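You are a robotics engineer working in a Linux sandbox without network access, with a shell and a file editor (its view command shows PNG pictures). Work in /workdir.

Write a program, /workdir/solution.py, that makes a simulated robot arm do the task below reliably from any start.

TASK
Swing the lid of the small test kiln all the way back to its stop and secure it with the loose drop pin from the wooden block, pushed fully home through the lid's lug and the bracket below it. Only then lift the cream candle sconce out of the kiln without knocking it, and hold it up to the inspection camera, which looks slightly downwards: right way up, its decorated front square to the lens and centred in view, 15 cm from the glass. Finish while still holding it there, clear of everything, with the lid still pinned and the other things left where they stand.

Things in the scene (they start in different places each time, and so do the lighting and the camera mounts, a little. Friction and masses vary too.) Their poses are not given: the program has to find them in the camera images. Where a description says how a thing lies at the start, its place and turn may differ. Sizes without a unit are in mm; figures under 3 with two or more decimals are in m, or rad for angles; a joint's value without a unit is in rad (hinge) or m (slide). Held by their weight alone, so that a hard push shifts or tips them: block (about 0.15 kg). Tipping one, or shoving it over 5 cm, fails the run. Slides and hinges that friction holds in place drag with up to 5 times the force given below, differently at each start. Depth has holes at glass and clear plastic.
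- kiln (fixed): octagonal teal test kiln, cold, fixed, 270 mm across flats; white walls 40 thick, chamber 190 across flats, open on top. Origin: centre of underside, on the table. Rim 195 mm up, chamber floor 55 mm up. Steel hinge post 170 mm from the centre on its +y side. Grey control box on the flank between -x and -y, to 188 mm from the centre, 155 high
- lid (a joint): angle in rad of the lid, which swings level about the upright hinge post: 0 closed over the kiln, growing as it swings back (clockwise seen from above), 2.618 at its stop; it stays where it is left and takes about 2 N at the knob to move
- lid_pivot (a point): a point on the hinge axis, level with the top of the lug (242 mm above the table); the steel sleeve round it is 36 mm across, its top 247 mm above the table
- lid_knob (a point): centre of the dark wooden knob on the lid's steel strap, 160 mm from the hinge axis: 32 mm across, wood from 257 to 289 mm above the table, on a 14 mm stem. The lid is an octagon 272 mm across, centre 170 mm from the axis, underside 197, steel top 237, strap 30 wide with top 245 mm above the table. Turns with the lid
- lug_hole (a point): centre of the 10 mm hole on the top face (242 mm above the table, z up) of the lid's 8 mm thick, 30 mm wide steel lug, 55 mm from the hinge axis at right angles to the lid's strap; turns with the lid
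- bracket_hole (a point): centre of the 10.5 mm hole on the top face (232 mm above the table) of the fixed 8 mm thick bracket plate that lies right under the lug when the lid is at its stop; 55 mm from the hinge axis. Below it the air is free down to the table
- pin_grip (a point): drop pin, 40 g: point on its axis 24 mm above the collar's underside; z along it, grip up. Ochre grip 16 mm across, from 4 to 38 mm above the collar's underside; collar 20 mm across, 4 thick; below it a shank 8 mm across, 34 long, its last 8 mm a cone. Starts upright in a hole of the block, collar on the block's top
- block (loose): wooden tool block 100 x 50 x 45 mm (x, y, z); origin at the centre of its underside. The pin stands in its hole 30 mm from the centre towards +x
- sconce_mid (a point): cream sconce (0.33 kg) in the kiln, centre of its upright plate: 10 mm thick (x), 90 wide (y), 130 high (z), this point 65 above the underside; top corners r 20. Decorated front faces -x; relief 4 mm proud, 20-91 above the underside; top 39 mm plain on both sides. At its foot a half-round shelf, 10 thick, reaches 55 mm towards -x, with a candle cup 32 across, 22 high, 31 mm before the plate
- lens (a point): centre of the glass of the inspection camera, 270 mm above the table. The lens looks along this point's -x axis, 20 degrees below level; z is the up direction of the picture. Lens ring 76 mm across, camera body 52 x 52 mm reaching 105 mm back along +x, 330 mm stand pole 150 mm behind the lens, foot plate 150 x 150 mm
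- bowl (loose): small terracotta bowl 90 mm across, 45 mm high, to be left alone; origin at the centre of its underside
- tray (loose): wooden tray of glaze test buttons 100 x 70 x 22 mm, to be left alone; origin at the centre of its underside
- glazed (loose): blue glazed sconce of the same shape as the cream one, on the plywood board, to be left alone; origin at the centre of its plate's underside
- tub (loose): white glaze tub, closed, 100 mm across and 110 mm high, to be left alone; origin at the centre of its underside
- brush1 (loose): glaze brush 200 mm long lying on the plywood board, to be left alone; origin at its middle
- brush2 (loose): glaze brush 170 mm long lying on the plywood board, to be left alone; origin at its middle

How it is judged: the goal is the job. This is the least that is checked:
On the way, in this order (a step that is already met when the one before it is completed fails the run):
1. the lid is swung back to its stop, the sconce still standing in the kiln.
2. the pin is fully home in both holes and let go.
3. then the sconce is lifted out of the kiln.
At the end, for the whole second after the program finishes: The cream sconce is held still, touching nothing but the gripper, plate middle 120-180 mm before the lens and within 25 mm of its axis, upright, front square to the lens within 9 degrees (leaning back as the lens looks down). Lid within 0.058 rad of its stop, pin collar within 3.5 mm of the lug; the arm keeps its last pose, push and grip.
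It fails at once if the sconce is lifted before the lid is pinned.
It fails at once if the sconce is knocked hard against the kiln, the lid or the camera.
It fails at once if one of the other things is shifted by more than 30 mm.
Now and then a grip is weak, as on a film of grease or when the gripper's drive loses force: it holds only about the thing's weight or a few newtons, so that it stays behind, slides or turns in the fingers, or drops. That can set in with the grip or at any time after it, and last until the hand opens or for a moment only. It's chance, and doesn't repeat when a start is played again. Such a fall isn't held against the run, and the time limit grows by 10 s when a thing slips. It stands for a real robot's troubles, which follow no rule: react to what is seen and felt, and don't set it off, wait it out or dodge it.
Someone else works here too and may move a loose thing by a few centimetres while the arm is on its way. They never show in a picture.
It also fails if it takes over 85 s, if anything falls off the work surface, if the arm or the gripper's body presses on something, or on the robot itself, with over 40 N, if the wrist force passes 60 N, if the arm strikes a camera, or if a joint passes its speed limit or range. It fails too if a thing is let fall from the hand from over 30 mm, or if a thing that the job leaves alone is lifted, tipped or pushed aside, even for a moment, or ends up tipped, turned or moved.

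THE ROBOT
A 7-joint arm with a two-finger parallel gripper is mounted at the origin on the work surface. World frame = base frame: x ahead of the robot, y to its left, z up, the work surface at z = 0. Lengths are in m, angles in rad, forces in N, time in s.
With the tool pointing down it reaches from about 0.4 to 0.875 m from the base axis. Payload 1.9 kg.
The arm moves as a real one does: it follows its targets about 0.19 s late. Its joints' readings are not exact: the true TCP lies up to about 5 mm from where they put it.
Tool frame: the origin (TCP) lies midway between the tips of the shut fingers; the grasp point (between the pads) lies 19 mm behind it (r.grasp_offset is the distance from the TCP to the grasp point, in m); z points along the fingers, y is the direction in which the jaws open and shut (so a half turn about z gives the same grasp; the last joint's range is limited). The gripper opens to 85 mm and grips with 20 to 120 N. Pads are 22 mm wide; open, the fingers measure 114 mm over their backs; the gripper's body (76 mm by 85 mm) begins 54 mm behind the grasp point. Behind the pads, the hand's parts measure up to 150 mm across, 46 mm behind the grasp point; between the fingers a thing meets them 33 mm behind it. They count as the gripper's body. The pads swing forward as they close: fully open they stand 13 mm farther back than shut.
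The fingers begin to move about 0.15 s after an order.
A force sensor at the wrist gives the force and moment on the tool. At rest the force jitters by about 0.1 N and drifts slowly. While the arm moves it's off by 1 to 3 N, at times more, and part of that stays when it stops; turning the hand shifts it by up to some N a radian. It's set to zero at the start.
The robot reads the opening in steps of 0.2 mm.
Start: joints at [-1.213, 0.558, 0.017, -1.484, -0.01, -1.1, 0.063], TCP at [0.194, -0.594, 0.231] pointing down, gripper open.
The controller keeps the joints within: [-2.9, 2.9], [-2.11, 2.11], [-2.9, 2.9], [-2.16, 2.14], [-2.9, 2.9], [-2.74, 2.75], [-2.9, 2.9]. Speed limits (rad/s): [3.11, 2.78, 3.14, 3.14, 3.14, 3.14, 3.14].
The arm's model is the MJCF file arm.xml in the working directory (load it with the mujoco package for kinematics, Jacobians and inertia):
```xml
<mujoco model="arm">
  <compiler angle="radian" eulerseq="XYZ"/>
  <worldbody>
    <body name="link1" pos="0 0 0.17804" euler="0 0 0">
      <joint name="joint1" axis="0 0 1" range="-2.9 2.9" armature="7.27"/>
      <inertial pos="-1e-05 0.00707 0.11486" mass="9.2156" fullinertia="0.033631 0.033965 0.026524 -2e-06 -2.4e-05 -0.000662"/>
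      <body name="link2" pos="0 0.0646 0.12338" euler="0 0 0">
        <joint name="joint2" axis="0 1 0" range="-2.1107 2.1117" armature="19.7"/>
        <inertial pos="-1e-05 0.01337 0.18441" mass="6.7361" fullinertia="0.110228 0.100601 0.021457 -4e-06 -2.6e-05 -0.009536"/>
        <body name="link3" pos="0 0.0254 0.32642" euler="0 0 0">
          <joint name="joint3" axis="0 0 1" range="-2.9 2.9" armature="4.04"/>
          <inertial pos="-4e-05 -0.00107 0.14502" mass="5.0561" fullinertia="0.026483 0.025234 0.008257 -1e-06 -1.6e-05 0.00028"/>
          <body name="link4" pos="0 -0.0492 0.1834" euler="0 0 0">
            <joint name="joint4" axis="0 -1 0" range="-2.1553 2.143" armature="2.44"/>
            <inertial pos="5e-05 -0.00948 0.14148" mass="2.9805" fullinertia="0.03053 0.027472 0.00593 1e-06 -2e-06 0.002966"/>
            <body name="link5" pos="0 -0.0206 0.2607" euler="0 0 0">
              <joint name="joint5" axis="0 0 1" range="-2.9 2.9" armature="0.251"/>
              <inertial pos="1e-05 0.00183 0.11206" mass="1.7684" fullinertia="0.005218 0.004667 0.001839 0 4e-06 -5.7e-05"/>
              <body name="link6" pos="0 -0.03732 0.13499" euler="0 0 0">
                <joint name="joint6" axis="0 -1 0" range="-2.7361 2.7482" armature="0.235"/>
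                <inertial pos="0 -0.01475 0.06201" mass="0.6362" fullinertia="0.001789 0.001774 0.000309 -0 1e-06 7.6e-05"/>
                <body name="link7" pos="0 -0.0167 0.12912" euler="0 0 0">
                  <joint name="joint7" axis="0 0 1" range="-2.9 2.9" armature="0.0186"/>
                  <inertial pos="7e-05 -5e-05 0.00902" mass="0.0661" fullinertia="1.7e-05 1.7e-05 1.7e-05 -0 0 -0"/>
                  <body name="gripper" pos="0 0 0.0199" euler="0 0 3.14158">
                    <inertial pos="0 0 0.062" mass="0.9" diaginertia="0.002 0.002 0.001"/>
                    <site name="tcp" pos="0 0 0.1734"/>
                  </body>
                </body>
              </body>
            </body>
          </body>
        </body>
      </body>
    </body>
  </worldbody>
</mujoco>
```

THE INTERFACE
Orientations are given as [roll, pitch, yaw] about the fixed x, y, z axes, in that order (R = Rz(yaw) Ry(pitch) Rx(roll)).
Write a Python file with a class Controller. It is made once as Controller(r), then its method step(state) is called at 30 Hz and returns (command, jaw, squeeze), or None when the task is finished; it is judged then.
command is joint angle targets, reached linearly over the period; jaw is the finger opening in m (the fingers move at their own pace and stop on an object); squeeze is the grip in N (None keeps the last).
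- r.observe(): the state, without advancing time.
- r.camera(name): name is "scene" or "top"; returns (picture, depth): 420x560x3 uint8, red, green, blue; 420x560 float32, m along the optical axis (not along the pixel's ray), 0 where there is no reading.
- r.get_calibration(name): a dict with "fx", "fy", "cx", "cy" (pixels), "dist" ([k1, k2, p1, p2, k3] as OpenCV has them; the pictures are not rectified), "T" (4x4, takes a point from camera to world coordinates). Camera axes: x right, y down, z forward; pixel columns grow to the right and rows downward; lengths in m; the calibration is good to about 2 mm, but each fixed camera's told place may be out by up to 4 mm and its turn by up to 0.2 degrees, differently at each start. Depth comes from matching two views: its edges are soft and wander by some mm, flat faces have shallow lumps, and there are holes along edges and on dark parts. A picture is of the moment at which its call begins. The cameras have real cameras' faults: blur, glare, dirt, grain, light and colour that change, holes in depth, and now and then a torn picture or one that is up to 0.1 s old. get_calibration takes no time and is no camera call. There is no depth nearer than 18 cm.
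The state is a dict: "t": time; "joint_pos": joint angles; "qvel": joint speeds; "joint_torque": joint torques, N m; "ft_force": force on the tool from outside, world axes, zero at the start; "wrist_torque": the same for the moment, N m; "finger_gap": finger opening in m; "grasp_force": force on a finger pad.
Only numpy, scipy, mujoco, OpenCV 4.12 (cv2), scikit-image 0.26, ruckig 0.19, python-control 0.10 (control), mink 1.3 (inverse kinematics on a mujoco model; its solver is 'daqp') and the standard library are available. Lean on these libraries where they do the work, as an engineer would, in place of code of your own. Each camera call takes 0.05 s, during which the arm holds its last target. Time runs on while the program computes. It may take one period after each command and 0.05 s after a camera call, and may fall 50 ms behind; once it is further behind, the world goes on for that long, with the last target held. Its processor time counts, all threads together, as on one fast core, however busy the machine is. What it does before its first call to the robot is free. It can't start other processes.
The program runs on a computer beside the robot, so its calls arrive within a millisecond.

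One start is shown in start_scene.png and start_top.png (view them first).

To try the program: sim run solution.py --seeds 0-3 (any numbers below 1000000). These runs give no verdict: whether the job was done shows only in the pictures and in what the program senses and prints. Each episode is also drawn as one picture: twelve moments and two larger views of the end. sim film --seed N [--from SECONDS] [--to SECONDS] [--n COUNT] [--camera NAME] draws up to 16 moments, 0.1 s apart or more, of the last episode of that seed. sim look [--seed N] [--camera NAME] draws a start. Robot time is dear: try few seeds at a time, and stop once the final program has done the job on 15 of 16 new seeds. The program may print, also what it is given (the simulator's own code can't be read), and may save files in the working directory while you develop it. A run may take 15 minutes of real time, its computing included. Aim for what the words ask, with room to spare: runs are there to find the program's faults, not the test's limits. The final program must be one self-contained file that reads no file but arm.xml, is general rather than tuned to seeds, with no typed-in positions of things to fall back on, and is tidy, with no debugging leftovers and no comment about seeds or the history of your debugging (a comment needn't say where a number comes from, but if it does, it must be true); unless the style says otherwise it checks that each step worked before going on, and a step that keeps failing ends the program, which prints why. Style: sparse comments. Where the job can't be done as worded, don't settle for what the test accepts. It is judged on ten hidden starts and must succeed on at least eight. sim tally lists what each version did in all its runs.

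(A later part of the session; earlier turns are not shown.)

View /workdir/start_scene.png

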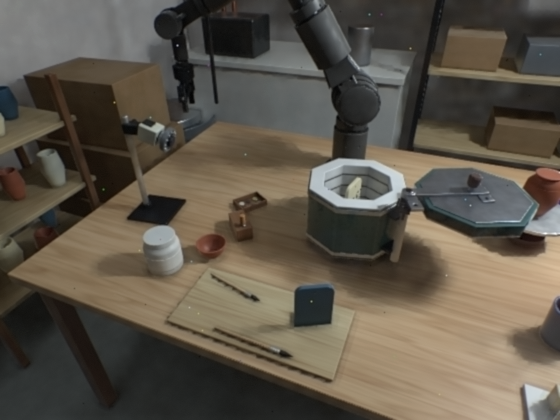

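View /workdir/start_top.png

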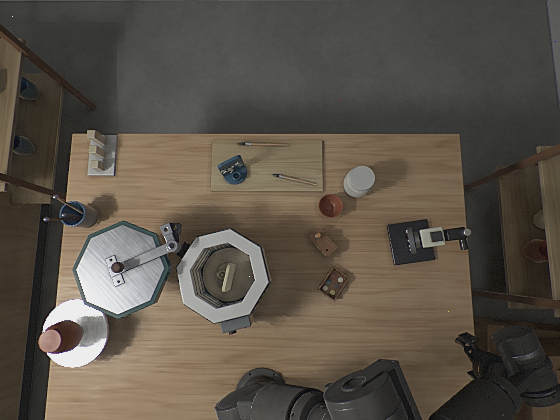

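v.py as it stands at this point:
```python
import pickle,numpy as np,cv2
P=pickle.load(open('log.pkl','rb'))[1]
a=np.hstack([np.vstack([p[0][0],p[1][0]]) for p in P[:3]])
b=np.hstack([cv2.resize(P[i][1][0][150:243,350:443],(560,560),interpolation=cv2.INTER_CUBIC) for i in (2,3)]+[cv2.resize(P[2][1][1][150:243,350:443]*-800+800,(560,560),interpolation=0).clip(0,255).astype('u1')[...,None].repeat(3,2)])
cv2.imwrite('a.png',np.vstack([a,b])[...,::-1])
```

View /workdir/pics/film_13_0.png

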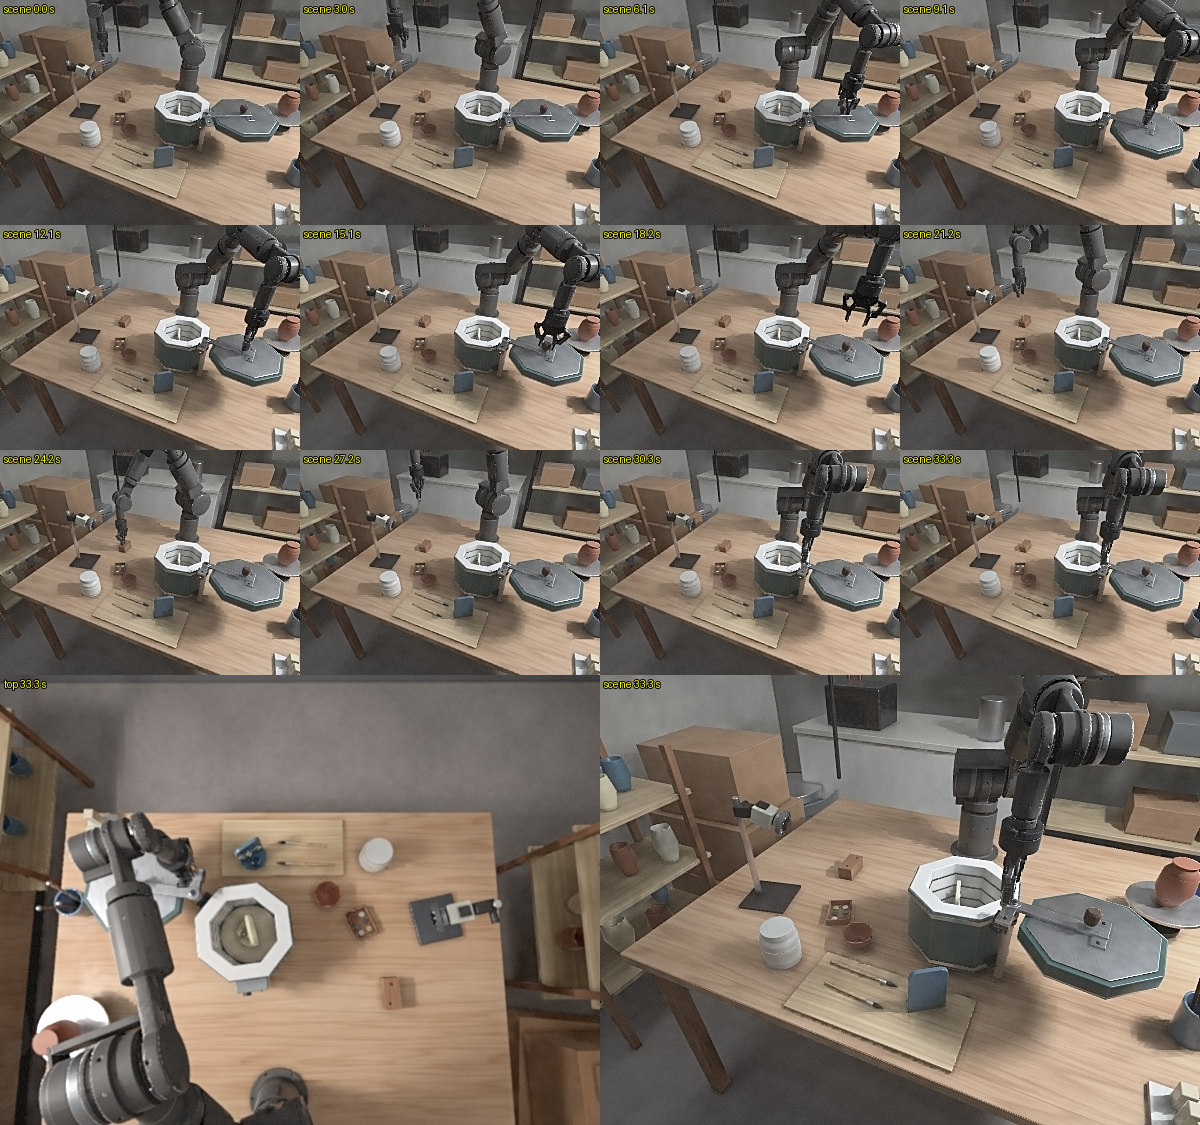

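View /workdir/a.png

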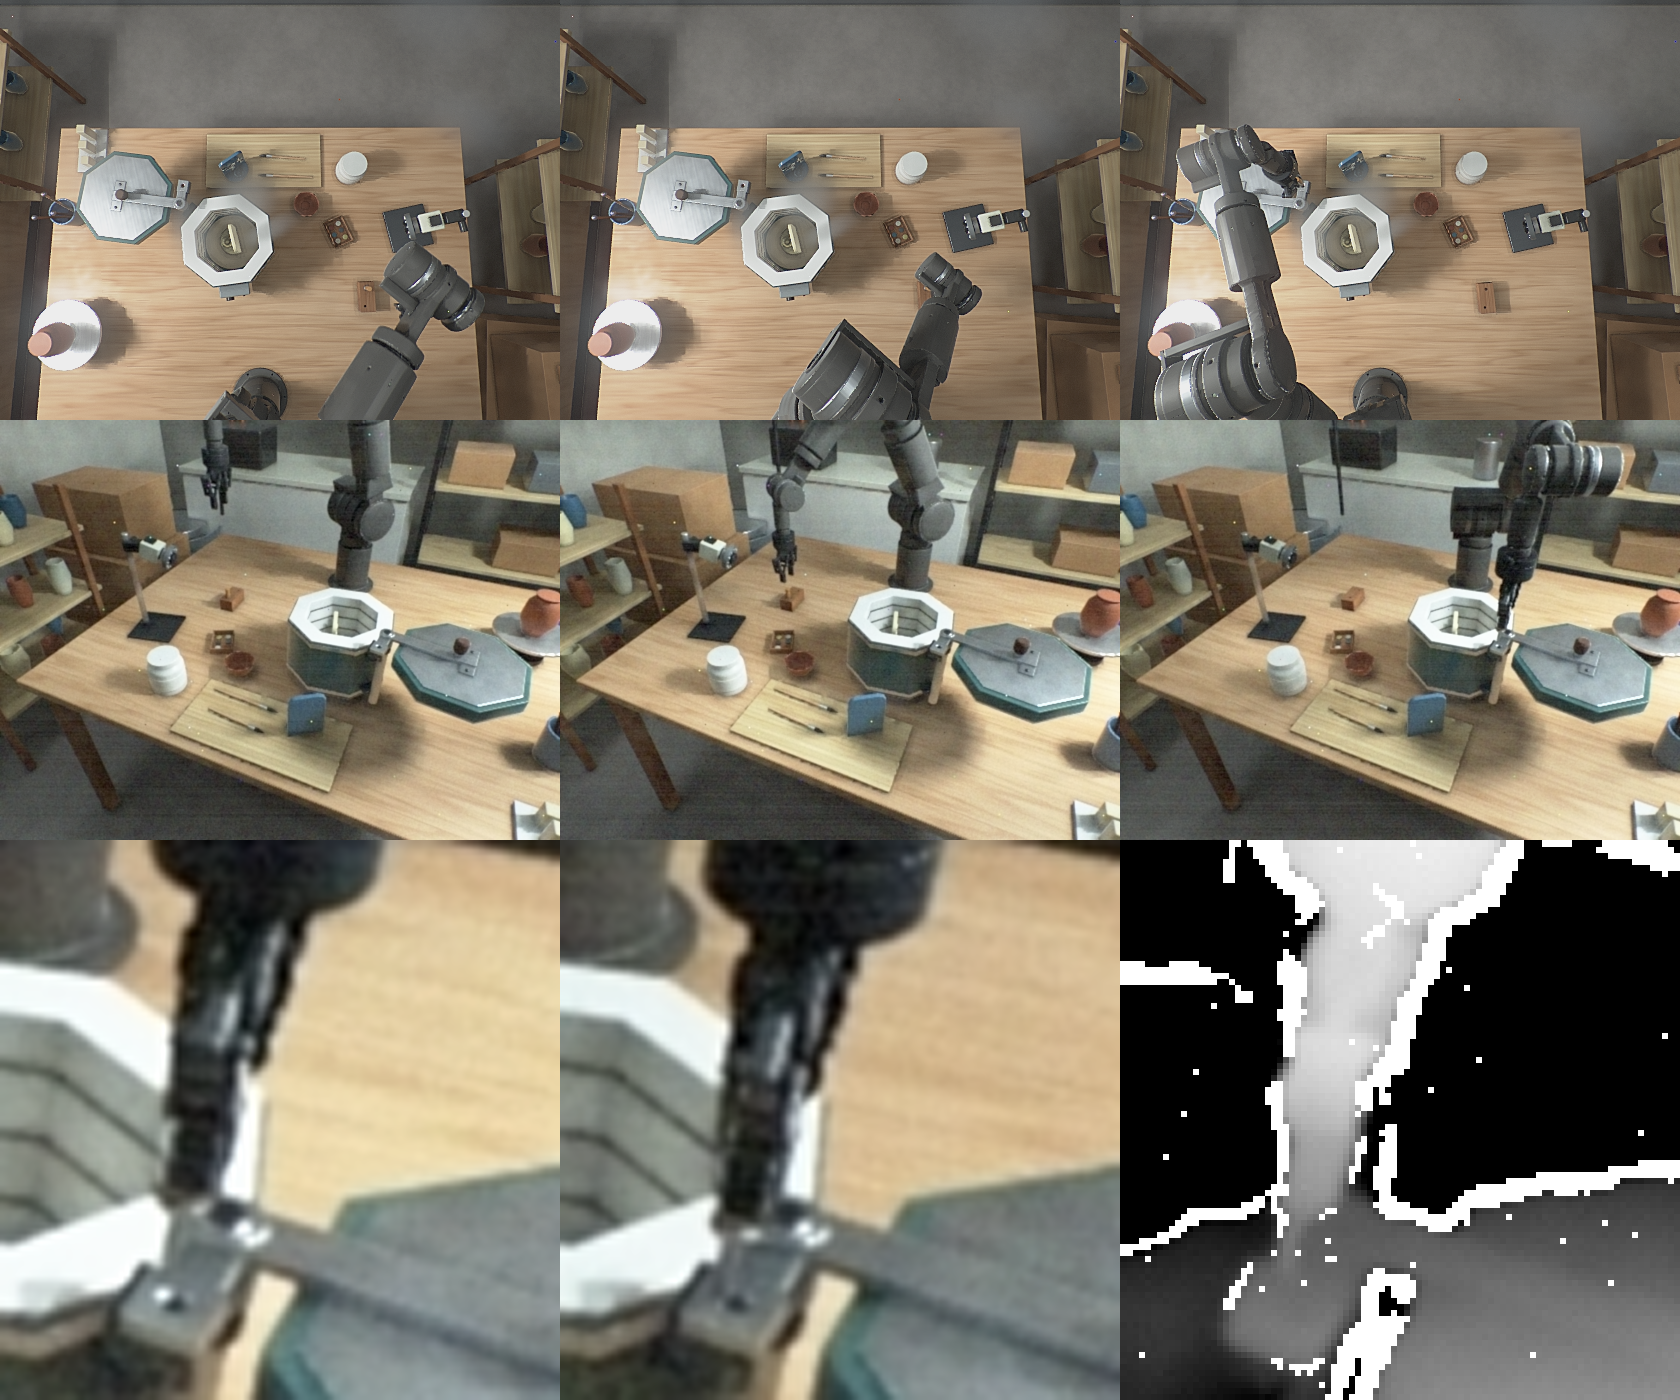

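```bash
cd /workdir; cat > v.py <<'E'
import pickle,numpy as np,cv2
np.set_printoptions(precision=3,suppress=True,linewidth=200)
L,P=pickle.load(open('log.pkl','rb'))
for ph in('insert','grip2','grip'):
  I=[l for l in L if l[1]==ph];m0=np.mean([l[7] for l in I[:4]],0)
  for l in I[::3][-12:]: print(ph,l[4],l[7]-m0)
b=np.hstack([cv2.resize(P[i][0][0][150:220,145:215],(700,700),interpolation=cv2.INTER_CUBIC) for i in (1,3)])
cv2.imwrite('a.png',b[...,::-1])
E
python v.py
```

View /workdir/a.png

```text
insert [-0.454  0.067  0.177] [ 0.008  0.007 -0.006]
insert [0.029 0.06  0.272] [0.007 0.004 0.004]
insert [-0.314 -0.301  0.681] [-0.003  0.011  0.004]
insert [-0.076 -0.157 -0.004] [-0.007  0.008 -0.001]
insert [-0.101 -0.183  0.225] [-0.002  0.007  0.003]
insert [-0.485 -0.137  5.688] [-0.031  0.176  0.007]
insert [-1.492 -0.343 11.062] [-0.083  0.379 -0.005]
insert [-2.482 -0.444 16.584] [-0.129  0.6   -0.014]
insert [-2.97  -0.454 19.665] [-0.155  0.735 -0.012]
insert [-3.246 -0.53  20.511] [-0.167  0.79  -0.015]
insert [-3.393 -0.364 20.806] [-0.181  0.807 -0.011]
insert [-3.391 -0.342 20.985] [-0.184  0.82  -0.016]
grip2 [ 4.071 15.345 -1.687] [ 2.908 -0.73   0.167]
grip2 [ 4.071 15.015 -5.796] [ 2.85  -0.732  0.178]
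grip2 [ 2.229 14.257 -4.089] [ 2.735 -0.437  0.2  ]
grip2 [ 1.021 13.624 -3.529] [ 2.647 -0.21   0.206]
grip2 [-0.237 12.98  -3.064] [ 2.566 -0.003  0.225]
grip2 [-1.422 12.493 -2.567] [2.486 0.186 0.243]
grip2 [-2.509 11.722 -2.056] [2.422 0.378 0.253]
grip2 [-3.482 11.537 -1.583] [2.35  0.549 0.264]
grip2 [-4.341 10.913 -1.317] [2.288 0.696 0.279]
grip2 [-5.258 10.708 -0.908] [2.224 0.854 0.285]
grip2 [-5.943 10.188 -0.578] [2.172 0.996 0.289]
grip2 [ 1.116 -1.901  0.453] [-0.142 -0.077 -0.006]
grip [ 0.078  0.004 -0.013] [ 0.001  0.    -0.001]
grip [-0.109  0.016  0.007] [-0.001 -0.     0.001]
grip [-0.09   0.071 -0.087] [-0.003 -0.004 -0.005]
grip [-0.151 -0.014 -0.143] [-0.012 -0.001 -0.001]
grip [-2.762 -0.212 12.587] [-0.092  0.579 -0.065]
grip [-2.267 -0.493  9.19 ] [-0.148  0.469 -0.07 ]
grip [-2.322 -0.51   9.513] [-0.13   0.492 -0.066]
grip [-2.36 -0.5   9.39] [-0.122  0.494 -0.068]
grip [-2.246 -0.421  9.591] [-0.125  0.48  -0.069]
grip [-2.244 -0.499  9.529] [-0.126  0.484 -0.072]
grip [-2.36  -0.43   9.548] [-0.13   0.478 -0.077]
grip [-2.302 -0.523  9.521] [-0.128  0.489 -0.067]
```

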